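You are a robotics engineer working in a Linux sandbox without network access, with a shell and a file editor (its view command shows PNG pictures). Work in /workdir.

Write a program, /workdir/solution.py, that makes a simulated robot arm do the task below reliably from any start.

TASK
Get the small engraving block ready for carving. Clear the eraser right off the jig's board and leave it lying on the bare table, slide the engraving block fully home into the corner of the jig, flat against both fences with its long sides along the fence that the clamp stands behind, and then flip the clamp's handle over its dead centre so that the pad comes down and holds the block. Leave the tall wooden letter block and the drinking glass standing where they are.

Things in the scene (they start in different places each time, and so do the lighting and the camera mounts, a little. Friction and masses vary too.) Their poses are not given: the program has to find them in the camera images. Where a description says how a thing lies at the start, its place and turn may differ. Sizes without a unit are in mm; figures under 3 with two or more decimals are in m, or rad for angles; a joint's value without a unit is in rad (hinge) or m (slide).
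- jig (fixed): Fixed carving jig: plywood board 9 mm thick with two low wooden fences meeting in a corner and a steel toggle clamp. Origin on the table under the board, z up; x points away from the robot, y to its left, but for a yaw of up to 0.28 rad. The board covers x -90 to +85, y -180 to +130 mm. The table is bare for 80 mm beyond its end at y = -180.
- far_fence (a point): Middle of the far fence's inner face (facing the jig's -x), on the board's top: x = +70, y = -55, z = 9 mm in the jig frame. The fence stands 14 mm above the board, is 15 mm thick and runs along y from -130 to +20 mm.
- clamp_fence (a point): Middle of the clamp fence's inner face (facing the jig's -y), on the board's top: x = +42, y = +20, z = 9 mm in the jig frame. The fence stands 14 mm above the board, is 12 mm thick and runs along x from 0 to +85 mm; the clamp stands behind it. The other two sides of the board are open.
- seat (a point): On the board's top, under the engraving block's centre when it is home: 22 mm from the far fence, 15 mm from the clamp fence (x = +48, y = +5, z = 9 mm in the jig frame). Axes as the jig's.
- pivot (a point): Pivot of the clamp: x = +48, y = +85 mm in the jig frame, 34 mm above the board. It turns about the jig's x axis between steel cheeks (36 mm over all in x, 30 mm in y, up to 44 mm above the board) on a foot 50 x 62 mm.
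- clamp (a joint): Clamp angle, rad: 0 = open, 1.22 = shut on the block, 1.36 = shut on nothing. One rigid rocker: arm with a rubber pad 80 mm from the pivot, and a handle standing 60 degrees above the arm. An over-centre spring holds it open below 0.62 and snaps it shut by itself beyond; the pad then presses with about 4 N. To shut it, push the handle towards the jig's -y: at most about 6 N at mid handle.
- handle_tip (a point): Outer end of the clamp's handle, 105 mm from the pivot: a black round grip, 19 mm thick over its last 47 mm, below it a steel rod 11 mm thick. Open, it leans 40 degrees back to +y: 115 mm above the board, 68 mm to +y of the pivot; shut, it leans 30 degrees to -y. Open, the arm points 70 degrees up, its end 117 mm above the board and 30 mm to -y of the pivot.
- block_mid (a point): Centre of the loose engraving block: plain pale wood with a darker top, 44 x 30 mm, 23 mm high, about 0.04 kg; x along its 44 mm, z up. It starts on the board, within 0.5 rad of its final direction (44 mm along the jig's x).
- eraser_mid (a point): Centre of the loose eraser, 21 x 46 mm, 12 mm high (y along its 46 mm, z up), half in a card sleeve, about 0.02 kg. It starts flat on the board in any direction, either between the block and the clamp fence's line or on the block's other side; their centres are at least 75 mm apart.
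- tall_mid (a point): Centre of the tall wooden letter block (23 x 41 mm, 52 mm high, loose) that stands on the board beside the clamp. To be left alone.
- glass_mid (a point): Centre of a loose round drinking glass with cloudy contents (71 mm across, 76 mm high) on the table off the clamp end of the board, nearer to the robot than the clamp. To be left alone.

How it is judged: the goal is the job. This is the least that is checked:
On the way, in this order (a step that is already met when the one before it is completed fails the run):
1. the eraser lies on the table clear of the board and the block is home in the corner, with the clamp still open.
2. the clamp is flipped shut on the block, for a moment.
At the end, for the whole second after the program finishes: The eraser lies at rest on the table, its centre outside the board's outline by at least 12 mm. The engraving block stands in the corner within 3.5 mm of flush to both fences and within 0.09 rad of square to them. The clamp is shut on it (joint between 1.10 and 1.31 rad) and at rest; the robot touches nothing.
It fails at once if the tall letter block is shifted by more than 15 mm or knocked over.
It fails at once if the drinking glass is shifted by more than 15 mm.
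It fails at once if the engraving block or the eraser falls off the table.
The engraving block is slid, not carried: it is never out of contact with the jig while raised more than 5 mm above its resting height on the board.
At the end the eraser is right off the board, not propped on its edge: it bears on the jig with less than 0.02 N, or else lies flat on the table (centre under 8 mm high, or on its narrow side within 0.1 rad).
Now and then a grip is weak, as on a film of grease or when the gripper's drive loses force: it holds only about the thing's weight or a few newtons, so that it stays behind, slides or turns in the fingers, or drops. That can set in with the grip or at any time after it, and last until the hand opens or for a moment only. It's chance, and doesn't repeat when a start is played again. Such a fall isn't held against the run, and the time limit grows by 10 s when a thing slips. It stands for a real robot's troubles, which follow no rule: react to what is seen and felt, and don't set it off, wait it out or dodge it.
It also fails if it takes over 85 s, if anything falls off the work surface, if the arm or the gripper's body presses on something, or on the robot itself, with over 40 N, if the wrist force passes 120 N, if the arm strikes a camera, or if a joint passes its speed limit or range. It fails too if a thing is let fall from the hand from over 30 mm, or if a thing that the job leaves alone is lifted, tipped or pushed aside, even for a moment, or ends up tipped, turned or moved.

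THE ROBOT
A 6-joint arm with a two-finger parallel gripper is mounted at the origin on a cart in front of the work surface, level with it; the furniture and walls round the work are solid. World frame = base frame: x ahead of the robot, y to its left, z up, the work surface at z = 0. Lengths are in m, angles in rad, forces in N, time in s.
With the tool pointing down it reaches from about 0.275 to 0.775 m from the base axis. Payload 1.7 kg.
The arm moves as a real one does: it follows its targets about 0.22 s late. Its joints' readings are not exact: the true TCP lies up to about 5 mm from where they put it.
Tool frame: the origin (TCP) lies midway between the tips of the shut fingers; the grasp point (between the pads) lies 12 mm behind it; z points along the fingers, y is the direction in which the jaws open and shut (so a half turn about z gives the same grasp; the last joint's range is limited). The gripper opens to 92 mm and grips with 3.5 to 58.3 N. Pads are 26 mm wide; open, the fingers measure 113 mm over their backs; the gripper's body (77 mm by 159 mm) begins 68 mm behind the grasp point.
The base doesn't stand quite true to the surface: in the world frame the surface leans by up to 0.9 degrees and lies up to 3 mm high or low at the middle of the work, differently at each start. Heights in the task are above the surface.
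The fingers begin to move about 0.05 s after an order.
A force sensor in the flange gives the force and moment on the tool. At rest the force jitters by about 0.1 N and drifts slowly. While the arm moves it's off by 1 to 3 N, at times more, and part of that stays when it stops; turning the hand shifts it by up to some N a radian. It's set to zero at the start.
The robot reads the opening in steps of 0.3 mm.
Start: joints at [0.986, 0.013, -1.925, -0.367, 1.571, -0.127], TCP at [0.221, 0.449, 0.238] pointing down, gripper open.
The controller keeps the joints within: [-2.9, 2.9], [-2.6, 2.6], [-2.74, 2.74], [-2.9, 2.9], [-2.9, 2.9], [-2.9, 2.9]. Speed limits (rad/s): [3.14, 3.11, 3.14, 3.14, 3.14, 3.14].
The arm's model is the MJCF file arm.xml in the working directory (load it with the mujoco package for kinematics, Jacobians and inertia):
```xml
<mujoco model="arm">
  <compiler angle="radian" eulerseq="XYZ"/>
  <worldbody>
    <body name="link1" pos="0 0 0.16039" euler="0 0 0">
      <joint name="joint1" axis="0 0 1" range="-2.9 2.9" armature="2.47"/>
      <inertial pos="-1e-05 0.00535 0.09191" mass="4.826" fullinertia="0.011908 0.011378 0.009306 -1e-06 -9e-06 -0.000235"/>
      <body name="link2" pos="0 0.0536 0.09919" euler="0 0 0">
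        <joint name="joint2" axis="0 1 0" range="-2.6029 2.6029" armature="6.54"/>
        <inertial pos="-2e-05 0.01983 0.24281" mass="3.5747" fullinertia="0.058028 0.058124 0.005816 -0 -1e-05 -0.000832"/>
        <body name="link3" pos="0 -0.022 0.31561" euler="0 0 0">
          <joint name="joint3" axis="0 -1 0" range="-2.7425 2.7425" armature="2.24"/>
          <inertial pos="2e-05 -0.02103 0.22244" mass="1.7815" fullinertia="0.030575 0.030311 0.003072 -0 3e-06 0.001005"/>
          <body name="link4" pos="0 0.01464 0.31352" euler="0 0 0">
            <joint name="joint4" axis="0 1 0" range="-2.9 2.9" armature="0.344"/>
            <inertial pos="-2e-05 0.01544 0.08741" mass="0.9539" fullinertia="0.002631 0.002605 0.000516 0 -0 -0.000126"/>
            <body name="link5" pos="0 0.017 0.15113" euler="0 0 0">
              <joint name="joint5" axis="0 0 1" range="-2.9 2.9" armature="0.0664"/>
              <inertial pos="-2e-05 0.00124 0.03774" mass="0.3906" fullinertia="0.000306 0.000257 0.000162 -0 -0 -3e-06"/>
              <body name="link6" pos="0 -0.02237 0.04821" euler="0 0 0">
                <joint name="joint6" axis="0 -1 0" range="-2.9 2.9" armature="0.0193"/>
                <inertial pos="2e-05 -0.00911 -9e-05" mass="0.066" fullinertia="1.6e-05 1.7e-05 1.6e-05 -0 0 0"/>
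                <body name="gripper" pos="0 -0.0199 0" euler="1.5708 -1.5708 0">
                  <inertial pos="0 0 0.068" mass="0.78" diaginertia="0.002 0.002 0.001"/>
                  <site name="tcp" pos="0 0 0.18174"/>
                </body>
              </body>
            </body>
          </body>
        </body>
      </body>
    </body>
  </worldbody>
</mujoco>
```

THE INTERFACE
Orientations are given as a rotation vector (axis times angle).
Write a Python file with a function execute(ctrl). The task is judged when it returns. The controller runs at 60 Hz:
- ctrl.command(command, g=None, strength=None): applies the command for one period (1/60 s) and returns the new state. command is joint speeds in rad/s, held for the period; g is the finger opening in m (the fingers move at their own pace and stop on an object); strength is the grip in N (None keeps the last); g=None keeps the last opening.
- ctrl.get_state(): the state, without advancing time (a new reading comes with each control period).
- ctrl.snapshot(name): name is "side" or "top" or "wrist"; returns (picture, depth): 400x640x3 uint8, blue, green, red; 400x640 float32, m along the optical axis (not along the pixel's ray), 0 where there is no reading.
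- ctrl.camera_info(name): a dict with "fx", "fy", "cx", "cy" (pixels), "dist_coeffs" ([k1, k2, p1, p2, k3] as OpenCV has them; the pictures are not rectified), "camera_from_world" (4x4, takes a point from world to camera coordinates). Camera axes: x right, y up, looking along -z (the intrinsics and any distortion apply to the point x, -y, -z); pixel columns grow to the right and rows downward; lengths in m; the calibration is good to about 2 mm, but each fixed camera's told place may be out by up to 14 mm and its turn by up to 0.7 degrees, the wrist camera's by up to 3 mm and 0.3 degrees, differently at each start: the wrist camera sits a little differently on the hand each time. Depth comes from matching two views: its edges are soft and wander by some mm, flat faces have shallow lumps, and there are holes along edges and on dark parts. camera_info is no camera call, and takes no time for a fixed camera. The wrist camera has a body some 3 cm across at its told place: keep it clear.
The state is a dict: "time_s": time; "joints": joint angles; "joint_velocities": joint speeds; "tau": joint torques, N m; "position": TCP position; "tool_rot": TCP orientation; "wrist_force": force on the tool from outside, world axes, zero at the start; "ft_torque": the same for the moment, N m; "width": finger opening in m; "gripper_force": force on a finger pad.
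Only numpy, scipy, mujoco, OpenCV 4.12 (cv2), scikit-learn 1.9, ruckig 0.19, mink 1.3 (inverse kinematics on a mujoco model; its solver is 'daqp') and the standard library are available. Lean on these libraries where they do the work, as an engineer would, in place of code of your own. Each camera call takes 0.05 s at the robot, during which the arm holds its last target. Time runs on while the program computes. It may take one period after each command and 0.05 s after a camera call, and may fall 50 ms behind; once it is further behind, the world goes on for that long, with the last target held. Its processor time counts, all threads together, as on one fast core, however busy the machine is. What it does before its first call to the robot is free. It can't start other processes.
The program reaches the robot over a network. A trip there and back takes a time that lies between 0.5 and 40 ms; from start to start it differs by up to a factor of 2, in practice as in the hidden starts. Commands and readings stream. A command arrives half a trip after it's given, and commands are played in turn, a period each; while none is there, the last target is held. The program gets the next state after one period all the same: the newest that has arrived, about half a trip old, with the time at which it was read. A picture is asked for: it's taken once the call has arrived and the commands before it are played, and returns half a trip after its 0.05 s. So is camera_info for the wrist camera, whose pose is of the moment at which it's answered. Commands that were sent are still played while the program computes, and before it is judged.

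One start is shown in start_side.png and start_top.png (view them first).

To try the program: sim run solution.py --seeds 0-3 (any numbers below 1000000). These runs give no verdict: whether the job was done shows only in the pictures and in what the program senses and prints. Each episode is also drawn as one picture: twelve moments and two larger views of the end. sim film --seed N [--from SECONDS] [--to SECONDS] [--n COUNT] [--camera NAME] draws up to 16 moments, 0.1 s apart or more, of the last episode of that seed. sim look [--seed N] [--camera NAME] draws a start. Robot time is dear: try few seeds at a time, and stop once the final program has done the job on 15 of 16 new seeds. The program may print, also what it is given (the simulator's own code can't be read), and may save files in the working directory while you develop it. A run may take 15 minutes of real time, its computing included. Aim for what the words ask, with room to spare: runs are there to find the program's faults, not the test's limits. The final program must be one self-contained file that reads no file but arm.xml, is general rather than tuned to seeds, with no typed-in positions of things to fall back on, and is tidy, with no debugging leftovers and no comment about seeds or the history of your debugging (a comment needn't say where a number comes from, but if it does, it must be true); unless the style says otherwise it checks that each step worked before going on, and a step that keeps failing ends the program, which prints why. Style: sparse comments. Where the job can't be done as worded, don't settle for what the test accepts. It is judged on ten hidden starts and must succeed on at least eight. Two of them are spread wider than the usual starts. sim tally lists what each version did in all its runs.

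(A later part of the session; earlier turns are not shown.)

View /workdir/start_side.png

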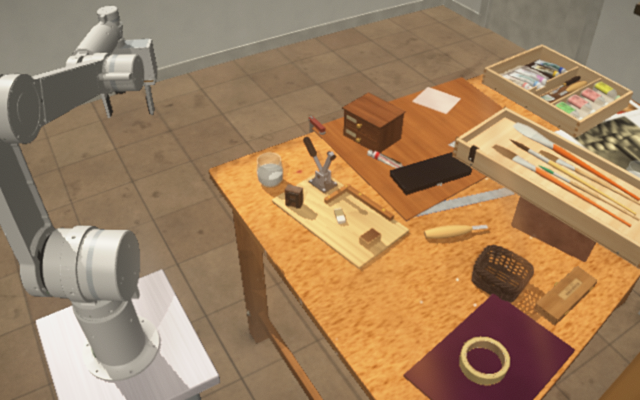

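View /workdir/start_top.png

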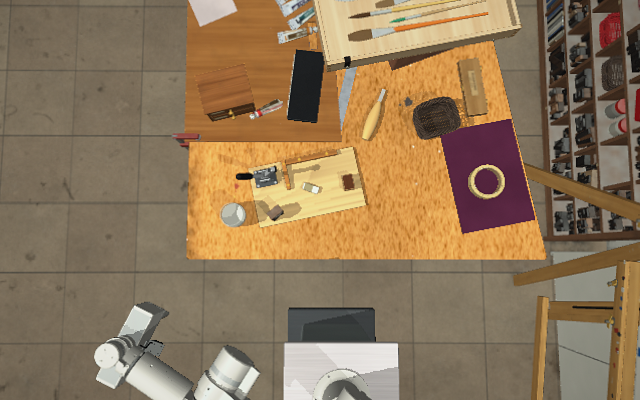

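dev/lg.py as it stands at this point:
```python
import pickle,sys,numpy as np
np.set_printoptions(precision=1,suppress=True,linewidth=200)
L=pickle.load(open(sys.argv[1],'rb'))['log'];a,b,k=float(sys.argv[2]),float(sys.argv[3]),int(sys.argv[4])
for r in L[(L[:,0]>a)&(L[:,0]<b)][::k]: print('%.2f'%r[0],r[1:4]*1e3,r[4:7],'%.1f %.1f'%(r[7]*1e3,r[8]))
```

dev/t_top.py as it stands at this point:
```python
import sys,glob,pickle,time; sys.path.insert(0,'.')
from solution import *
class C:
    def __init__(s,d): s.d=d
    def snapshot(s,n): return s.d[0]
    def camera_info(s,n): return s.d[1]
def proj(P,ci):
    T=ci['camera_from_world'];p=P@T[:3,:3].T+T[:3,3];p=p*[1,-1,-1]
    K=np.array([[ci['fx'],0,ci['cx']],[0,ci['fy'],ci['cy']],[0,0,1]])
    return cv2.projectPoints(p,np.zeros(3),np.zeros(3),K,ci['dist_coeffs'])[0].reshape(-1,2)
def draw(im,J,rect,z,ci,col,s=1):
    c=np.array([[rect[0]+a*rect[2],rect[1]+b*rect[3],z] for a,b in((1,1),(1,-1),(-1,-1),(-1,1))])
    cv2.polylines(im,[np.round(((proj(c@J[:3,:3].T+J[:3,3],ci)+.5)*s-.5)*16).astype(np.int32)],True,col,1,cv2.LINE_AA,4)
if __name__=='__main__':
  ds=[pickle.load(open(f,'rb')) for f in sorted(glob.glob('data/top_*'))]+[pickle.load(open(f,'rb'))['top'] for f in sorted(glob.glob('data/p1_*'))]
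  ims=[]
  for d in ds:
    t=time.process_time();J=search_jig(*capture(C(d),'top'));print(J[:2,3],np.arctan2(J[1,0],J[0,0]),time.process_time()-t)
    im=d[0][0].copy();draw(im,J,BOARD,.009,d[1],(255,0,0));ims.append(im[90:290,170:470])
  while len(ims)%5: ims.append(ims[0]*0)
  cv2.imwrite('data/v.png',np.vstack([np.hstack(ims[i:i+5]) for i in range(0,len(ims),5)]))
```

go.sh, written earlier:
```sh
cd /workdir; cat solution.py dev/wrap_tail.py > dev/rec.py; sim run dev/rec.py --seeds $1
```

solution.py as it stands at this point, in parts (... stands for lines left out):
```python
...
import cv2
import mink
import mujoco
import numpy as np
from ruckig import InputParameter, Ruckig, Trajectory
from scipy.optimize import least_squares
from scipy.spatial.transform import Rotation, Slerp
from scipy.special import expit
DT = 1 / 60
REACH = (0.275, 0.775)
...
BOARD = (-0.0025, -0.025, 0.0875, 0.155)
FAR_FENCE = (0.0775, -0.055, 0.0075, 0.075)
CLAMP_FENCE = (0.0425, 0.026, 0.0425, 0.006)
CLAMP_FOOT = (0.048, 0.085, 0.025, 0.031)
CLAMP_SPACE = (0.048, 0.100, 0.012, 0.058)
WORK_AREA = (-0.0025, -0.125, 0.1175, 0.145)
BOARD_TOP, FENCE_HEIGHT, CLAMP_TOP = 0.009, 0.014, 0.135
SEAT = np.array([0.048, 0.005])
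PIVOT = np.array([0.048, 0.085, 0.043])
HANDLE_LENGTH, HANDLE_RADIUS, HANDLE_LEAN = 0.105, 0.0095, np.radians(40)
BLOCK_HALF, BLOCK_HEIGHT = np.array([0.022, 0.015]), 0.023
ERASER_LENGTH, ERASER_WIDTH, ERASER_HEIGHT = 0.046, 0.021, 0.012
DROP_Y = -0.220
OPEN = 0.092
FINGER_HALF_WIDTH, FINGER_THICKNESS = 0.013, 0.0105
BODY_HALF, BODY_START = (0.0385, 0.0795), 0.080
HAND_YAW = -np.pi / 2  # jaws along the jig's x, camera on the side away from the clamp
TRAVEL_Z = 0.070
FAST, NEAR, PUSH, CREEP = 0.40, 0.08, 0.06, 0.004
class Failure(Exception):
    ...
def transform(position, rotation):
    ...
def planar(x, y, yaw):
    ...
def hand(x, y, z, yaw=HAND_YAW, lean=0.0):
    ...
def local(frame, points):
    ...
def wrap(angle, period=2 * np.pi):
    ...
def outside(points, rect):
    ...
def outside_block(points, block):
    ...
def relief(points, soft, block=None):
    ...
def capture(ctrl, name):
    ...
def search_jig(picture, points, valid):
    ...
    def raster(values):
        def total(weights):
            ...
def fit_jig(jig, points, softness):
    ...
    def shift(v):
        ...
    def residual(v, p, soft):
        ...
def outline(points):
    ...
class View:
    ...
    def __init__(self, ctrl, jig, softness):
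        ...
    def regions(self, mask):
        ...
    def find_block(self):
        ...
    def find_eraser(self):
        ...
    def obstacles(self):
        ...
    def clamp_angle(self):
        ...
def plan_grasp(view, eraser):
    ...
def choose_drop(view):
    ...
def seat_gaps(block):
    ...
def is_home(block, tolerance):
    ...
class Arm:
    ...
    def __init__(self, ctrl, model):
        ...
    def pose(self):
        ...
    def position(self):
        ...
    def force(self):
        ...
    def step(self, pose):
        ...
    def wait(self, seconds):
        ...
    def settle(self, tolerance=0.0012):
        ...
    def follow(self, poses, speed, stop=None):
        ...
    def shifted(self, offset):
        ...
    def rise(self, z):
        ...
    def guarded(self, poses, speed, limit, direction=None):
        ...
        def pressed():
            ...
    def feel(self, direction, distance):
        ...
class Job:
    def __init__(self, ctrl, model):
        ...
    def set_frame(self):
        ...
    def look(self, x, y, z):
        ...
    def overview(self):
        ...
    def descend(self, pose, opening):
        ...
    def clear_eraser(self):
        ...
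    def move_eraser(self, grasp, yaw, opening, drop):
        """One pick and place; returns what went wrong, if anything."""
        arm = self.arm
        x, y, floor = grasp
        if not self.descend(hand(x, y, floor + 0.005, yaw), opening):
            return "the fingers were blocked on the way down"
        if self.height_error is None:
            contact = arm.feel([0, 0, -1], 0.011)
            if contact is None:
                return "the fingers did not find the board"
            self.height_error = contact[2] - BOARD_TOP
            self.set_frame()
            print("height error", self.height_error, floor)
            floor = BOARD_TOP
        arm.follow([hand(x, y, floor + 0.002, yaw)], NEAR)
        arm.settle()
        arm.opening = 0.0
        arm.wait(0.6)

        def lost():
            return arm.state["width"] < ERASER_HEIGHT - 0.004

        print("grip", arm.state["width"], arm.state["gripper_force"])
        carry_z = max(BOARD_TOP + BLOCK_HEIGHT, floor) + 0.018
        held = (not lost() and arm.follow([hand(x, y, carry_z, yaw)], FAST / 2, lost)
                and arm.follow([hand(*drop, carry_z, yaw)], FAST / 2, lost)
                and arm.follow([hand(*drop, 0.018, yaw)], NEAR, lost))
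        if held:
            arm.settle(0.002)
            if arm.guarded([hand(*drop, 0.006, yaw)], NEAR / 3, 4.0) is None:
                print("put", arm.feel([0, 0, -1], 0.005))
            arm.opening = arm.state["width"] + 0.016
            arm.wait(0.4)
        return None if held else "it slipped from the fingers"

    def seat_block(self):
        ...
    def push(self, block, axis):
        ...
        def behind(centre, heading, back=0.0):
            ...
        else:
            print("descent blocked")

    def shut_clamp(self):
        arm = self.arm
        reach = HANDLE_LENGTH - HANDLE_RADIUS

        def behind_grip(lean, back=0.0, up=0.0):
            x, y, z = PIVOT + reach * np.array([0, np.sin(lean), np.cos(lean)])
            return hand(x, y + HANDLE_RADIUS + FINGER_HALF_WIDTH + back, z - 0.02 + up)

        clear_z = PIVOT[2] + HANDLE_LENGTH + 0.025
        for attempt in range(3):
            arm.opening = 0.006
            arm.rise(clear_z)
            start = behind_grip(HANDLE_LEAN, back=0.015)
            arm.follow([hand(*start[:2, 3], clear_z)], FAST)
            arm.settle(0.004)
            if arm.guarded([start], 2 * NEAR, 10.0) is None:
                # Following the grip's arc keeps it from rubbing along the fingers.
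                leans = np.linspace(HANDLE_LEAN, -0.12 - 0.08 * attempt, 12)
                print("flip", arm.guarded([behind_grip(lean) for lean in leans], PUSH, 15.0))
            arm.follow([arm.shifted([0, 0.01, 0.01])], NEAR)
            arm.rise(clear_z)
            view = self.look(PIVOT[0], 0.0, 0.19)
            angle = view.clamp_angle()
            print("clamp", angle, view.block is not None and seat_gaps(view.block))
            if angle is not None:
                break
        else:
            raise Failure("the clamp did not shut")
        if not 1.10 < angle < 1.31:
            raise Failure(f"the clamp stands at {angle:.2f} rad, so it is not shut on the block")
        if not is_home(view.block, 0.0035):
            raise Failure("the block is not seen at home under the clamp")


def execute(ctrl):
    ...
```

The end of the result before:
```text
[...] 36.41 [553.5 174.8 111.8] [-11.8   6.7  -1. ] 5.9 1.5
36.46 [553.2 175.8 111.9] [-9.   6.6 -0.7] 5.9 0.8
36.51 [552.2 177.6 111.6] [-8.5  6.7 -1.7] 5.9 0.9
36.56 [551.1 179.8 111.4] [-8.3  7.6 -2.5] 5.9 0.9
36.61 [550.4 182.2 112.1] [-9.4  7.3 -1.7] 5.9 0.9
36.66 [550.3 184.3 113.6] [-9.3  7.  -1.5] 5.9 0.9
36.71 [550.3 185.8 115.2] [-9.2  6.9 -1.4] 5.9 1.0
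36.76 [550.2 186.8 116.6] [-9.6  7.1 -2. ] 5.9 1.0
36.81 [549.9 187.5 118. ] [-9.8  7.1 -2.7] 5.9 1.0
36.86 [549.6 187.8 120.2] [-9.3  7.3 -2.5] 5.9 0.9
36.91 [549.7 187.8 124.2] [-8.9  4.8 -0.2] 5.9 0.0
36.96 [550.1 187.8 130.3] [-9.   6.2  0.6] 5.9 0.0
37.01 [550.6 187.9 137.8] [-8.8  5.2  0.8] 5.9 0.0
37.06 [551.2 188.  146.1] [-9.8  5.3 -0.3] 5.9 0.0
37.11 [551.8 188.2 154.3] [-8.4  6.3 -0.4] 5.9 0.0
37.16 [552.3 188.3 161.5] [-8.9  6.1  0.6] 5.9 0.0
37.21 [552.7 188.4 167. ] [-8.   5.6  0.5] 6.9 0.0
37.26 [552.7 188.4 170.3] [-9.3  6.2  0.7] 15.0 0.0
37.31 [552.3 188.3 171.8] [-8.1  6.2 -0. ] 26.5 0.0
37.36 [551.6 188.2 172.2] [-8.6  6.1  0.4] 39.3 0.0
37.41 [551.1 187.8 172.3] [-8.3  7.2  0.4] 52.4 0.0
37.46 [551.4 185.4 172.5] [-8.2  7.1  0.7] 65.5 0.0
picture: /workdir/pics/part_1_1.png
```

```bash
cd /workdir; python dev/lg.py data/run_92633057.pkl 3 32.5 9 | awk '{print}' | head -200; python - <<'E'
s=open('solution.py').read()
s=s.replace('''            return hand(x, y + HANDLE_RADIUS + FINGER_HALF_WIDTH + back, z - 0.02 + up)
''','''            return hand(x, y + HANDLE_RADIUS + FINGER_THICKNESS + back, z - 0.016 - 0.016 * lean, yaw=0.0)
''').replace("def behind_grip(lean, back=0.0, up=0.0)","def behind_grip(lean, back=0.0)").replace("arm.opening = 0.006","arm.opening = 0.0")
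s=s.replace("hand(*start[:2, 3], clear_z)","hand(*start[:2, 3], clear_z, yaw=0.0)")
s=s.replace("# Following the grip's arc keeps it from rubbing along the fingers.","# The back of a finger follows the grip's arc, rising a little faster so friction helps.")
s=s.replace("arm.feel([0, 0, -1], 0.005)","arm.feel([0, 0, -1], 0.008)")
open('solution.py','w').write(s)
E
sh dev/go.sh 20,2
```

```text
3.02 [551.4 -44.1 201.3] [-8.8  6.2 -0. ] 92.0 0.0
3.52 [551.8 -44.8 200.6] [-8.9  6.3  0.2] 90.8 0.0
3.67 [551.7 -44.9 200.3] [-9.   6.4  0.1] 61.2 0.0
3.82 [551.2 -44.8 192.2] [-7.4  5.8  0.7] 55.2 0.0
3.97 [544.5 -43.6 162.1] [-9.   5.9 -1.6] 54.9 0.0
4.12 [534.  -41.9 119.6] [-7.9  5.   0.9] 54.9 0.0
4.27 [524.8 -39.8  87.2] [-8.   5.  -0.2] 54.9 0.0
4.42 [521.8 -38.6  75.6] [-8.5  4.7  0.4] 54.9 0.0
4.57 [523.1 -37.3  70.6] [-8.1  5.2  1. ] 54.9 0.0
4.72 [521.5 -36.2  56. ] [-8.2  4.9  0. ] 54.9 0.0
4.87 [520.3 -35.6  47.4] [-8.1  5.   0.2] 54.9 0.0
5.02 [521.2 -35.7  47.3] [-8.7  4.8  0.6] 54.9 0.0
5.17 [521.5 -35.7  46.8] [-8.8  5.1  0.6] 54.9 0.0
5.32 [521.3 -35.7  43. ] [-8.9  5.1  1.1] 54.9 0.0
5.47 [520.9 -35.6  37. ] [-9.   5.1  0.5] 54.9 0.0
5.62 [520.8 -35.6  31.1] [-9.1  5.5  0.4] 54.9 0.0
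5.77 [520.7 -35.6  25.2] [-8.9  5.3  0.3] 54.9 0.0
5.92 [520.2 -35.5  19.9] [-9.1  5.1 -0.1] 54.9 0.0
6.07 [520.3 -35.5  18.5] [-8.8  5.2  0.4] 54.9 0.0
6.22 [520.4 -35.5  18.4] [-9.   5.3  0.4] 54.9 0.0
6.37 [520.4 -35.5  17.9] [-9.3  4.9  0. ] 54.9 0.0
6.52 [520.3 -35.5  17.2] [-9.1  4.9  0.4] 54.9 0.0
6.67 [520.2 -35.5  16.5] [-8.8  5.1  1. ] 54.9 0.0
6.82 [520.2 -35.5  15.9] [-8.6  5.3  0.1] 54.9 0.0
6.97 [520.1 -35.5  15.3] [-8.4  5.3  0.9] 54.9 0.0
7.12 [520.3 -35.5  14.8] [-9.   5.4  0.7] 54.9 0.0
7.27 [520.5 -35.5  14.3] [-8.5  4.9  0.5] 54.9 0.0
7.42 [520.5 -35.5  13.8] [-9.   4.8  0.3] 54.9 0.0
7.57 [520.6 -35.5  13.2] [-9.3  5.1  0.5] 54.9 0.0
7.72 [520.6 -35.5  12.6] [-8.6  5.1  0.9] 54.9 0.0
7.87 [520.6 -35.6  12. ] [-8.7  5.1  0.8] 54.9 0.0
8.02 [520.6 -35.5  11.4] [-8.5  5.   1.1] 54.9 0.0
8.17 [520.6 -35.5  10.8] [-8.5  5.1  0.7] 54.9 0.0
8.32 [520.5 -35.5  10.2] [-8.9  4.9  0.5] 54.9 0.0
8.47 [520.6 -35.5  10. ] [-17.1   7.7  11.9] 54.9 5.6
8.62 [520.6 -35.6  10. ] [-17.    7.7  11.7] 54.9 5.4
8.77 [520.4 -35.5  10. ] [-8.1  4.7  0.9] 54.9 0.1
8.92 [520.4 -35.5  11. ] [-9.3  5.3  0.2] 54.9 0.0
9.07 [520.8 -35.6  12.1] [-8.9  5.3  0. ] 38.4 0.0
9.22 [520.8 -35.6  12.4] [-8.6  5.  -0. ] 19.7 15.0
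9.37 [520.8 -35.6  12.5] [-8.5  4.9  0. ] 19.7 14.4
9.52 [520.8 -35.6  12.6] [-8.7  5.1  0. ] 19.7 14.2
9.67 [520.8 -35.6  12.6] [-8.6  5.1 -0.3] 19.7 14.2
9.82 [520.4 -35.5  16.1] [-8.2  5.  -0.4] 19.7 14.2
9.97 [521.2 -35.7  32.1] [-9.1  5.  -1.4] 19.7 14.2
10.12 [522.  -35.8  47.2] [-8.5  4.8  0.4] 19.7 14.2
10.27 [520.8 -36.3  49.8] [-8.   5.3 -0.1] 19.7 14.2
10.42 [522.9 -48.   51.8] [-9.1  6.1 -0.5] 19.7 14.2
10.57 [528.5 -72.8  53.3] [-8.7  5.7 -1.1] 19.7 14.2
10.72 [ 532.9 -101.1   52.4] [-9.3  4.9  0.4] 19.7 14.2
10.87 [ 537.9 -130.3   52.6] [-10.2   5.6   0.1] 19.7 14.2
11.02 [ 542.9 -159.8   52.6] [-9.2  5.2  0.2] 19.7 14.2
11.17 [ 547.6 -187.3   52.7] [-8.5  4.5  0.1] 19.7 14.2
11.32 [ 549.8 -201.9   52.1] [-8.5  6.1  0.3] 19.7 14.2
11.47 [ 549.7 -205.2   49.5] [-7.9  5.1 -0.2] 19.7 14.2
11.62 [ 550.  -206.2   41.2] [-9.6  4.9 -0. ] 19.7 14.2
11.77 [ 549.7 -206.6   29.5] [-8.4  5.2  0.4] 19.7 14.2
11.92 [ 549.3 -206.7   21.3] [-8.8  5.3 -0. ] 19.7 14.2
12.07 [ 550.  -207.1   20.2] [-8.4  4.5  0.1] 19.7 14.2
12.22 [ 550.3 -207.3   20. ] [-8.3  5.1  0.5] 19.7 14.2
12.37 [ 550.3 -207.3   17.3] [-8.9  4.9  0. ] 19.7 14.2
12.52 [ 550.  -207.2   13.1] [-9.1  5.4  1.3] 19.7 14.2
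12.67 [ 549.8 -207.2    9.4] [-8.7  5.3  0.8] 19.7 14.2
12.82 [ 549.8 -207.2    7.9] [-8.6  5.3  0.4] 19.7 14.2
12.97 [ 550.  -207.3    7.9] [-8.8  5.3  0.3] 19.7 14.2
13.12 [ 550.  -207.3    7.6] [-8.5  5.3  0.4] 19.7 14.2
13.27 [ 549.9 -207.3    6.9] [-8.5  5.6  0.2] 19.7 14.2
13.42 [ 549.9 -207.3    6.3] [-8.7  5.1  0.4] 19.7 14.2
13.57 [ 549.9 -207.2    5.6] [-8.5  5.1  0.6] 19.7 14.2
13.72 [ 549.9 -207.2    5. ] [-9.1  4.9  0.1] 19.7 14.2
13.87 [ 549.9 -207.2    4.5] [-8.2  5.6  0. ] 19.7 14.2
14.02 [ 549.9 -207.2    3.9] [-8.5  5.2 -0.3] 19.7 14.2
14.17 [ 549.9 -207.2    3.3] [-8.3  5.1  0.5] 19.7 14.2
14.32 [ 549.9 -207.3    2.9] [-9.9  5.1  1.5] 19.7 14.2
14.47 [ 549.9 -207.3    2.8] [-9.8  5.1  1.4] 19.7 14.2
14.62 [ 549.9 -207.3    2.6] [-8.8  5.5  0.2] 34.3 0.0
14.77 [ 549.9 -207.3    2.6] [-8.5  5.5  0.4] 35.6 0.0
14.92 [ 549.9 -207.3    2.6] [-8.7  5.5  0.3] 35.6 0.0
15.07 [ 549.7 -207.2    2.7] [-8.5  5.3  0.3] 35.6 0.0
15.22 [ 549.6 -207.2   15.3] [-9.5  5.1 -2. ] 35.6 0.0
15.37 [ 550.8 -207.7   43.1] [-7.9  3.9  0.4] 35.6 0.0
15.52 [ 551.2 -207.9   63.5] [-8.7  5.6  0.5] 38.7 0.0
15.67 [ 550.3 -207.5   69.5] [-9.   5.1 -0.9] 73.3 0.0
15.82 [ 551.3 -199.4   79.1] [-8.8  4.1 -1.9] 91.1 0.0
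15.97 [ 554.2 -173.   101.8] [-9.   3.7  0.5] 92.0 0.0
16.12 [ 557.8 -134.   134.7] [-9.7  4.1 -1.7] 92.0 0.0
16.27 [562.7 -96.4 169.4] [-8.2  7.6 -0.1] 92.0 0.0
16.42 [565.1 -72.3 191.3] [-8.7  6.2  0.3] 92.0 0.0
16.57 [565.1 -62.9 198. ] [-9.1  5.7 -0.1] 92.0 0.0
16.72 [564.8 -60.1 199. ] [-8.7  5.8  0.2] 92.0 0.0
17.10 [565.3 -58.7 200.7] [-8.7  5.7 -0. ] 92.0 0.0
17.25 [565.4 -58.5 200.9] [-8.6  5.5 -0.2] 71.4 0.0
17.40 [565.5 -58.9 199.8] [-8.3  5.8  0.5] 32.4 0.0
17.55 [559.  -71.4 181.1] [-7.7  7.3 -0.4] 2.5 0.0
17.70 [546.6 -93.4 144.2] [-7.4  7.9 -0.3] 0.3 0.0
17.85 [ 532.8 -115.6  106. ] [-7.3  5.6  0.2] 0.3 0.0
18.00 [ 524.  -128.8   82.9] [-8.4  5.5  0.4] 0.3 0.0
18.15 [ 522.  -133.9   75.8] [-8.   5.7  0.6] 0.3 0.0
18.30 [ 522.  -135.5   67.8] [-7.7  6.1  1.1] 0.3 0.0
18.45 [ 519.8 -135.3   52.7] [-8.9  6.   0.5] 0.3 0.0
18.60 [ 519.4 -135.5   47.1] [-8.5  5.8  0.4] 0.3 0.0
18.75 [ 520.1 -136.    47.2] [-8.   5.4  0.9] 0.3 0.0
18.90 [ 520.3 -136.2   45.9] [-8.1  5.2  1.3] 0.3 0.0
19.05 [ 519.9 -136.1   41. ] [-8.2  5.9  0.4] 0.3 0.0
19.20 [ 519.6 -136.    34.9] [-8.5  5.4  1. ] 0.3 0.0
19.35 [ 519.6 -136.1   29. ] [-8.1  5.9  0.4] 0.3 0.0
19.50 [ 519.5 -136.1   23.1] [-8.4  5.8  1.2] 0.3 0.0
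19.65 [ 519.2 -135.9   19.1] [-8.4  5.6  0.6] 0.3 0.0
19.80 [ 519.5 -136.1   18.6] [-8.3  5.3  0.9] 0.3 0.0
19.95 [ 519.4 -136.    18.1] [-8.6  5.7  0.9] 0.3 0.0
20.10 [ 523.2 -137.4   17.7] [-9.1  5.9 -0.3] 0.3 0.0
20.25 [ 531.8 -137.8   17.9] [-8.2  5.8  0.3] 0.3 0.0
20.40 [ 540.8 -137.4   18.1] [-9.3  4.6  0.4] 0.3 0.1
20.55 [ 549.4 -134.8   17.8] [-8.8  4.6  0.9] 0.3 0.1
20.70 [ 558.1 -132.3   17.7] [-8.4  4.9  1.5] 0.3 0.1
20.85 [ 566.8 -130.    17.6] [-9.2  4.5  0.4] 0.3 0.1
21.00 [ 575.5 -127.7   17.5] [-8.8  5.3  0.9] 0.3 0.1
21.15 [ 584.1 -125.4   17.4] [-8.5  4.9 -0.5] 0.3 0.1
21.30 [ 589.2 -124.1   17.2] [-8.7  5.2  0.8] 0.3 0.1
21.45 [ 590.2 -123.6   17.2] [-8.8  5.   0.6] 0.3 0.0
21.60 [ 590.5 -123.6   17.3] [-8.9  5.   0.4] 0.3 0.0
21.75 [ 587.4 -122.4   15. ] [-8.1  4.8  0.6] 0.3 0.0
21.90 [ 585.4 -122.1   16.2] [-8.8  4.9  0.4] 0.3 0.0
22.05 [ 585.1 -123.5   26.8] [-7.6  4.3 -0.3] 0.3 0.0
22.20 [ 584.6 -123.7   48.3] [-8.2  4.8  0.7] 0.3 0.0
22.35 [ 586.2 -124.3   66. ] [-8.6  4.6  1.4] 6.2 0.0
22.50 [ 586.4 -125.8   70.4] [-9.3  4.5  0.4] 42.4 0.0
22.65 [ 594.4 -124.9   78. ] [-9.4  3.9  0.7] 82.1 0.0
22.80 [ 609.9 -120.6   92.5] [-9.   6.4  0.5] 91.4 0.0
22.95 [ 617.8 -117.8  100.3] [-8.1  6.3  1.1] 92.0 0.0
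23.10 [ 619.6 -116.9  101.6] [-9.2  6.  -0.1] 92.0 0.0
23.37 [ 620.2 -116.4  101. ] [-8.7  5.4  0.2] 90.8 0.0
23.52 [ 621.  -116.2  100.9] [-8.6  5.3 -0.1] 58.7 0.0
23.67 [ 623.8 -120.6   95.2] [-9.7  5.9  1.3] 19.3 0.0
23.82 [ 627.8 -136.5   82.2] [-8.1  3.7  0.6] 10.3 0.0
23.97 [ 629.7 -147.    72.9] [-7.6  6.1  1. ] 10.0 0.0
24.12 [ 629.8 -149.9   69.2] [-8.1  5.1  1.1] 10.0 0.0
24.27 [ 630.5 -151.    58.8] [-7.9  4.7  1.5] 10.0 0.0
24.42 [ 629.5 -151.3   47.6] [-8.2  5.1  0.2] 10.0 0.0
24.57 [ 629.5 -151.5   45.3] [-8.4  5.   0.6] 10.0 0.0
24.72 [ 629.9 -151.8   45.1] [-8.1  5.7  0.8] 10.0 0.0
24.87 [ 629.8 -151.8   41.8] [-8.4  5.   1.1] 10.0 0.0
25.02 [ 629.3 -151.7   35.6] [-7.9  4.6  0.8] 10.0 0.0
25.17 [ 629.2 -151.7   29.7] [-8.1  5.   1.4] 10.0 0.0
25.32 [ 629.1 -151.7   23.8] [-7.9  5.1  1.2] 10.0 0.0
25.47 [ 628.9 -151.7   18.5] [-8.5  4.8  0.8] 10.0 0.0
25.62 [ 628.9 -151.7   16.7] [-8.1  5.3  0.5] 10.0 0.0
25.77 [ 629.1 -151.8   16.7] [-8.1  5.4  0.9] 10.0 0.0
25.92 [ 627.9 -151.2   15.3] [-7.7  5.   0.9] 10.0 0.0
26.07 [ 624.8 -144.8   12.7] [-7.3  4.4  0.6] 10.0 0.0
26.22 [ 624.4 -135.4   15. ] [-7.6  4.8  0.3] 10.0 0.0
26.37 [ 623.1 -126.    16. ] [-8.5  4.9  0.1] 10.0 0.0
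26.52 [ 621.3 -117.    16.1] [-7.8  4.5  0.2] 10.0 0.1
26.67 [ 619.5 -108.2   16.2] [-8.5  4.4  0.6] 10.0 0.1
26.82 [617.6 -99.4  16.3] [-8.8  3.9  0.6] 10.0 0.1
26.97 [615.8 -90.6  16.3] [-8.8  4.6  0.5] 10.0 0.1
27.12 [613.9 -81.7  16.3] [-8.7  4.1  1.1] 10.0 0.1
27.27 [612.  -72.9  16.3] [-8.6  4.5  0.5] 10.0 0.1
27.42 [610.2 -64.1  16.3] [-8.3  4.5  0.8] 10.0 0.1
27.57 [608.3 -55.3  16.3] [-8.7  4.5  0.5] 10.0 0.1
27.72 [606.4 -46.5  16.3] [-8.6  4.8  0.4] 10.0 0.1
27.87 [604.5 -37.7  16.3] [-9.   4.6  0. ] 10.0 0.1
28.02 [602.6 -28.9  16.3] [-8.3  4.6  1. ] 10.0 0.1
28.17 [600.8 -20.1  16.3] [-8.4  5.   0.4] 10.0 0.1
28.32 [598.9 -11.3  16.3] [-8.   3.9  0.6] 10.0 0.1
28.47 [597.1  -2.8  16.3] [-7.8  4.4  0.9] 10.0 0.1
28.62 [596.1   1.6  16.3] [-8.4  4.7  0.4] 10.0 0.1
28.77 [596.    2.5  16.3] [-8.   4.4  0.5] 10.0 0.1
28.92 [595.9   2.9  16.3] [-8.3  4.4  0.2] 10.0 0.1
29.07 [595.7   3.5  16.3] [-7.9  4.9  0.2] 10.0 0.1
29.22 [595.5   4.1  16.3] [-8.3  4.8  0.4] 10.0 0.1
29.37 [595.4   4.7  16.3] [-8.4  5.1  0.4] 10.0 0.1
29.52 [595.2   5.3  16.3] [-8.1  4.7  0.5] 10.0 0.1
29.67 [595.1   5.9  16.3] [-7.8  4.8  0.6] 10.0 0.1
29.82 [595.    6.5  16.3] [-8.4  4.5  0.2] 10.0 0.1
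29.97 [594.8   7.1  16.3] [-8.1  4.6  0.8] 10.0 0.1
30.12 [594.7   7.4  16.3] [-8.   2.3  0.3] 10.0 1.2
30.27 [594.7   7.4  16.4] [-7.3 -0.   0.1] 10.0 2.5
30.42 [594.7   7.4  16.4] [-7.3 -0.  -0.2] 10.0 2.5
30.57 [594.9   7.   16.6] [-8.2  4.9  0.3] 10.0 0.0
30.72 [596.6   3.9  18. ] [-8.3  5.6  0.8] 10.0 0.0
30.87 [594.5   2.3  20.2] [-8.9  4.3 -0.5] 10.0 0.0
31.02 [595.9   1.5  41.6] [-8.5  4.  -0.7] 10.0 0.0
31.17 [598.    1.1  62.5] [-8.4  5.1  1. ] 10.9 0.0
31.32 [597.5   0.1  68.8] [-8.5  5.5  0. ] 43.4 0.0
31.47 [595.9  -6.1  76.5] [-8.5  5.5  0.1] 82.4 0.0
31.62 [594.3 -10.2  90.4] [-8.3  6.1 -0.5] 91.4 0.0
31.77 [593.8 -11.8  98.2] [-8.2  5.4  0. ] 92.0 0.0
31.92 [593.1 -11.5  99.2] [-8.4  6.  -0.2] 92.0 0.0
32.38 [593.1 -10.8 100.3] [-8.4  6.  -0.1] 88.9 0.0
seed 20: ran (40.18 s, 1.24 s of it while the program computed)
  peaks (forces smoothed over 0.04 s; joint_speed as a share of its limit): {'wrist_N': 12.22, 'joint_speed': 0.51}
  printed:
    look 3.2 [0.573  0.063  0.0047] [-0.0276719  -0.05395226  0.47568378]
    height error -0.002664605853748987 0.010878874915498495
    grip 0.019656 14.999214112758636
    put [-0.04936596 -0.22025522  0.0024297 ]
    eraser: None
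    look 16.7 [0.5733 0.0631 0.0051] [-0.0284533  -0.05384854  0.4912154 ]
    blocked None
    look 23.1 [0.574  0.0624 0.0047] [ 0.04232591 -0.04358833  0.01337243]
    contact 1 [ 0.04746649 -0.0221611   0.01653105] [ 0.044 -0.023]
    look 30.5 [0.574  0.0628 0.0047] [ 0.04736136  0.00430316 -0.01610792]
    flip None
    look 38.7 [0.5743 0.062  0.0048] [0.04736344 0.00443547 0.00161039]
    clamp 1.2484103016405466 [0.00066072 0.00059996]
    Done: eraser on the table, block home, clamp shut.
    /workdir/data/run_86995198.pkl
seed 2: ran (43.47 s, 1.74 s of it while the program computed)
  peaks (forces smoothed over 0.04 s; joint_speed as a share of its limit): {'wrist_N': 15.0, 'joint_speed': 0.65}
  printed:
    look 3.8 [ 0.569  -0.0809 -0.0013] [-0.0377014 -0.1361039 -0.4645499]
    height error -0.0004123346946211977 0.01054612422216775
    grip 0.019656 14.930735975503922
    put [-0.04959943 -0.220282    0.00170634]
    eraser: None
    look 18.6 [ 0.569  -0.08   -0.0011] [-0.03707896 -0.13692688 -0.44723829]
    blocked None
    look 25.3 [ 0.5693 -0.0806 -0.0013] [ 0.04160948 -0.1429121   0.01932797]
    contact 1 [ 0.04748876 -0.02443996  0.01657418] [ 0.044 -0.023]
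    look 33.7 [ 0.5694 -0.081  -0.0009] [0.04815118 0.00494844 0.00815903]
    flip None
    look 42.0 [ 0.5691 -0.0811 -0.0007] [ 0.04750108  0.00385857 -0.00857364]
    clamp 1.3855247948123042 [0.00062752 0.00133005]
    Stopped: the clamp stands at 1.39 rad, so it is not shut on the block
    /workdir/data/run_96601295.pkl
seed 2 drawn, picture: /workdir/pics/film_14_2.png
seed 20 drawn, picture: /workdir/pics/film_14_20.png
2 run
```

View /workdir/pics/film_14_2.png

```bash
cd /workdir; cat > dev/rep.py <<'E'
import sys,glob,pickle,time; sys.path.insert(0,'.'); sys.path.insert(0,'dev')
from t_top import *
np.set_printoptions(precision=4,suppress=True)
def views(f):
    sn=pickle.load(open(f,'rb'))['snaps']
    J=search_jig(*capture(C(sn[0]),'top'));out=[]
    for i,s in enumerate(sn[1:]):
        if s[2]!='wrist': continue
        v=View(C(s),J,(0.006,0.002,0.0007) if i==0 else (0.0007,));J=v.jig;v.ci=s[1];out.append(v)
    return out
if __name__=='__main__':
  rows=[]
  for f in sys.argv[1:]:
    v=views(f)[-1];print(v.clamp_angle())
    p=v.points[v.valid];p=p[(abs(p[:,0]-.048)<.006)&(p[:,1]>-.04)&(p[:,1]<.16)]
    im=np.full((600,800,3),255,np.uint8)
    px=lambda y,z:(int((y+.04)*4000),int(590-z*4000))
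    for q in p: cv2.circle(im,px(q[1],q[2]),1,(0,0,0),-1)
    for a,c in((1.22,(0,160,0)),(1.36,(0,0,255))):
        l=HANDLE_LEAN-a
        cv2.line(im,px(.085,.043),px(.085+.105*np.sin(l),.043+.105*np.cos(l)),c)
        l-=np.pi/3
        cv2.line(im,px(.085,.043),px(.085+.088*np.sin(l),.043+.088*np.cos(l)),c)
    rows.append(np.hstack([im,cv2.resize(v.picture[100:300,220:420],None,fx=3,fy=3),cv2.resize(cv2.applyColorMap(np.clip(v.height*1800,0,255).astype(np.uint8),cv2.COLORMAP_TURBO)[100:300,220:420]*v.valid[100:300,220:420,None],None,fx=3,fy=3,interpolation=0)]))
  cv2.imwrite('data/v.png',np.vstack(rows))
E
export OPENBLAS_NUM_THREADS=1; python dev/rep.py data/run_86995198.pkl data/run_96601295.pkl;python dev/lg.py data/run_96601295.pkl 37 41 4
```

View /workdir/data/v.png

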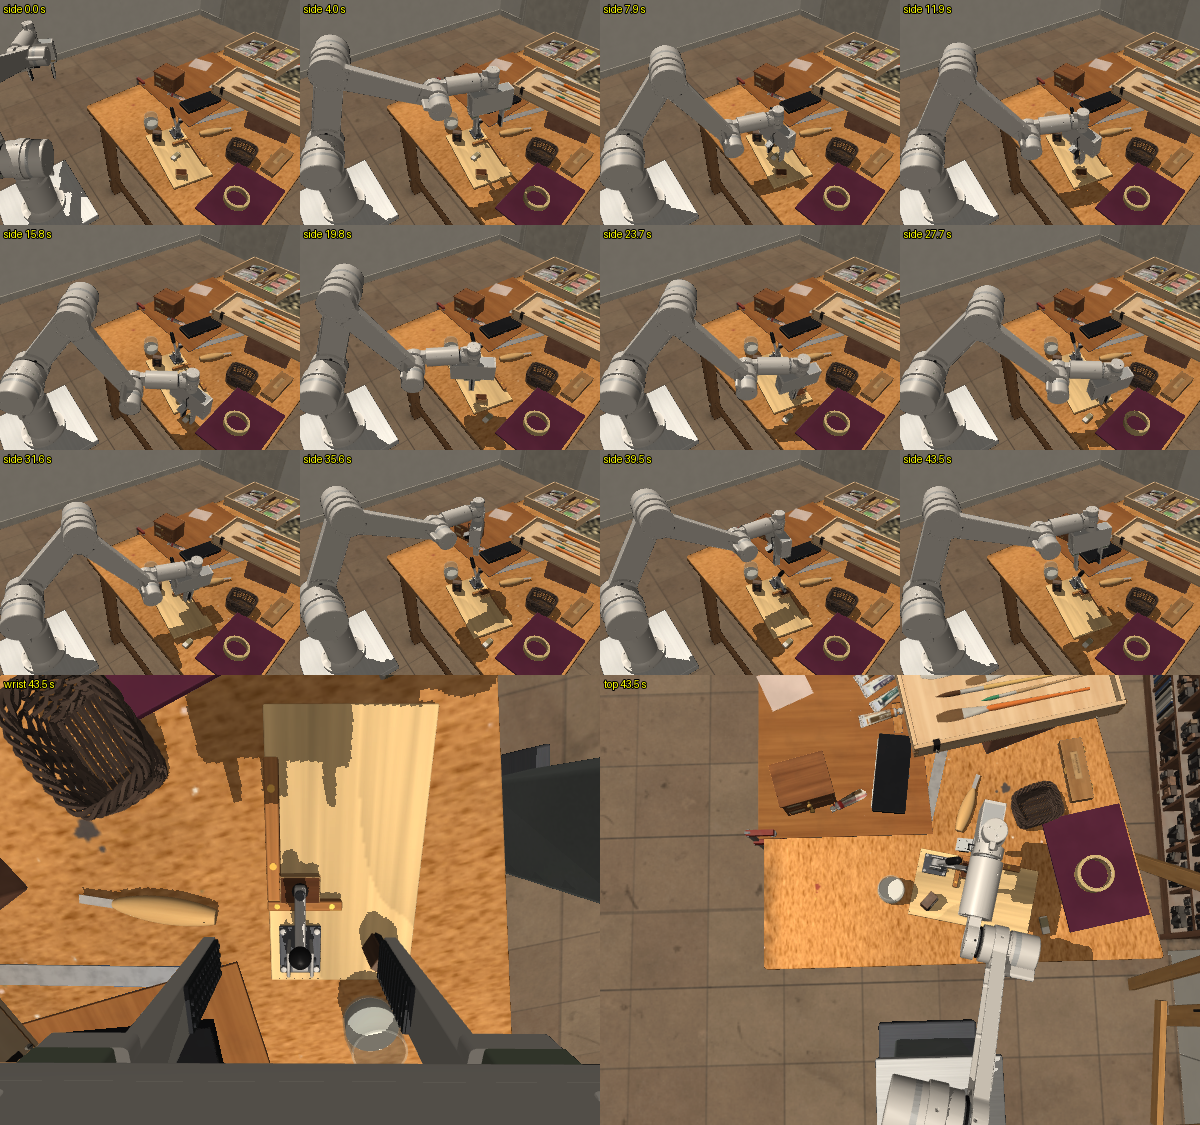

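```text
1.2484103016405466
1.3855247948123042
37.01 [657.7  83.6 101.6] [-2.  -0.4 -0.1] 0.3 0.0
37.08 [657.3  83.7  95.3] [-1.6 -0.6 -0.4] 0.3 0.0
37.14 [657.3  83.8  92.1] [-1.7 -0.7 -0.4] 0.3 0.0
37.21 [657.7  83.8  91.2] [-2.4 -1.2 -0.3] 0.3 0.0
37.27 [658.1  83.9  91.1] [-2.1 -0.7  0. ] 0.3 0.0
37.34 [658.3  83.9  91. ] [-2.1 -0.6  0.4] 0.3 0.0
37.41 [658.2  84.   90.7] [-2.5 -0.9  0.4] 0.3 0.0
37.48 [657.9  84.   90.3] [-2.1 -1.   0.5] 0.3 0.0
37.54 [657.1  83.9  89.3] [-2.8 -0.5  0.7] 0.3 0.0
37.61 [655.9  82.2  87.6] [-1.8 -0.7  0.5] 0.3 0.0
37.67 [654.6  78.7  86. ] [-2.7 -0.9 -0.3] 0.3 0.0
37.74 [653.7  74.6  86.2] [-2.3 -0.8 -1.3] 0.3 0.0
37.81 [653.5  70.7  88.6] [-2.  -0.6 -0.7] 0.3 0.0
37.88 [654.   67.1  92.4] [-2.9 -1.4  0.7] 0.3 0.1
37.94 [653.8  64.8  95.9] [-1.3  2.1  0.1] 0.3 1.8
38.01 [653.1  61.8  98.7] [-0.1  2.5  0.7] 0.3 2.0
38.08 [652.4  58.7 101.2] [-0.1  3.1  0.9] 0.3 2.3
38.14 [651.6  55.4 103.7] [-0.8  3.9  1.1] 0.3 2.4
38.21 [650.9  52.1 105.9] [-1.5  4.6  2.4] 0.3 2.6
38.27 [650.   48.6 108.1] [-2.9  3.5  2.4] 0.3 2.5
38.34 [649.2  45.2 110.1] [-2.1  4.   4. ] 0.3 2.5
38.41 [648.4  41.5 112. ] [-3.   3.6  3.9] 0.3 2.4
38.48 [647.5  37.9 113.8] [-3.   4.1  3.7] 0.3 2.3
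38.54 [646.7  34.1 115.3] [-2.7  4.1  4.1] 0.3 2.0
38.61 [645.7  30.  116.6] [-1.5  2.3  3. ] 0.3 1.5
38.67 [644.6  26.  117.6] [-1.8  0.9  2.1] 0.3 1.0
38.74 [643.5  22.1 118.4] [-1.8  0.4  0.9] 0.3 0.7
38.81 [642.4  18.3 119.1] [-1.   0.  -0.4] 0.3 0.4
38.88 [641.4  14.6 119.8] [-1.9 -1.  -0. ] 0.3 0.1
38.94 [640.4  10.8 120.6] [-1.9 -1.3  0.2] 0.3 0.0
39.01 [639.6   7.1 121.4] [-2.3 -0.6  0.2] 0.3 0.0
39.08 [638.9   3.7 122.2] [-2.5 -1.2 -0.2] 0.3 0.0
39.14 [638.3   1.1 122.6] [-2.2 -0.8 -0.3] 0.3 0.0
39.21 [638.   -0.4 122.9] [-2.7 -1.1  0.1] 0.3 0.0
39.27 [637.8  -1.1 123. ] [-2.6 -0.9 -0.4] 0.3 0.0
39.34 [637.7  -1.5 123. ] [-2.2 -1.1 -0.3] 0.3 0.0
39.41 [637.6  -1.6 123. ] [-2.3 -1.3 -0.2] 0.3 0.0
39.48 [637.6  -1.6 123.1] [-2.6 -1.3 -0.1] 0.3 0.0
39.54 [637.7  -1.5 123.6] [-2.5 -1.  -0. ] 0.3 0.0
39.61 [637.1  -1.4 124.1] [-2.5 -1.6 -0.7] 0.3 0.0
39.67 [637.4  -0.1 126.3] [-2.  -1.8 -1.2] 0.3 0.0
39.74 [638.8   2.2 129.5] [-2.5 -1.1 -0.1] 0.3 0.0
39.81 [639.8   4.2 132. ] [-2.4 -0.7  0.6] 0.3 0.0
39.88 [639.9   5.6 133.2] [-2.  -1.  -0.3] 0.3 0.0
39.94 [639.5   6.5 134.7] [-3.  -0.7 -0.5] 0.3 0.0
40.01 [639.1   7.  138.6] [-3.  -1.4 -0.6] 0.3 0.0
40.08 [639.3   7.2 145.8] [-3.3 -1.5 -0.2] 0.3 0.0
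40.14 [640.1   7.3 154.9] [-1.9 -2.2 -0.4] 0.3 0.0
40.21 [640.9   7.3 163.4] [-2.3 -1.6 -0. ] 0.3 0.0
40.27 [641.3   7.3 169. ] [-2.8 -0.9 -0.1] 3.4 0.0
40.34 [641.    7.4 171.3] [-2.2 -1.  -0.4] 16.8 0.0
40.41 [640.4   7.4 171.6] [-2.2 -1.1 -0.4] 33.7 0.0
40.48 [639.8   7.5 171.6] [-2.4 -1.3 -0.4] 51.2 0.0
40.54 [639.6   7.4 172.3] [-2.6 -0.6 -0.7] 69.0 0.0
40.61 [639.6   5.4 173.8] [-2.  -0.9 -0.2] 84.9 0.0
40.67 [639.2   1.4 175.5] [-2.2 -0.1 -0. ] 90.2 0.0
40.74 [638.   -4.1 176.5] [-2.5 -0.4  1.3] 91.4 0.0
40.81 [636.5 -10.5 177.5] [-3.6  0.4  0.5] 91.7 0.0
40.88 [634.9 -17.6 178.6] [-2.  -0.9 -0.2] 92.0 0.0
40.94 [633.2 -25.  179.8] [-3.2 -0.2 -0.8] 92.0 0.0
```

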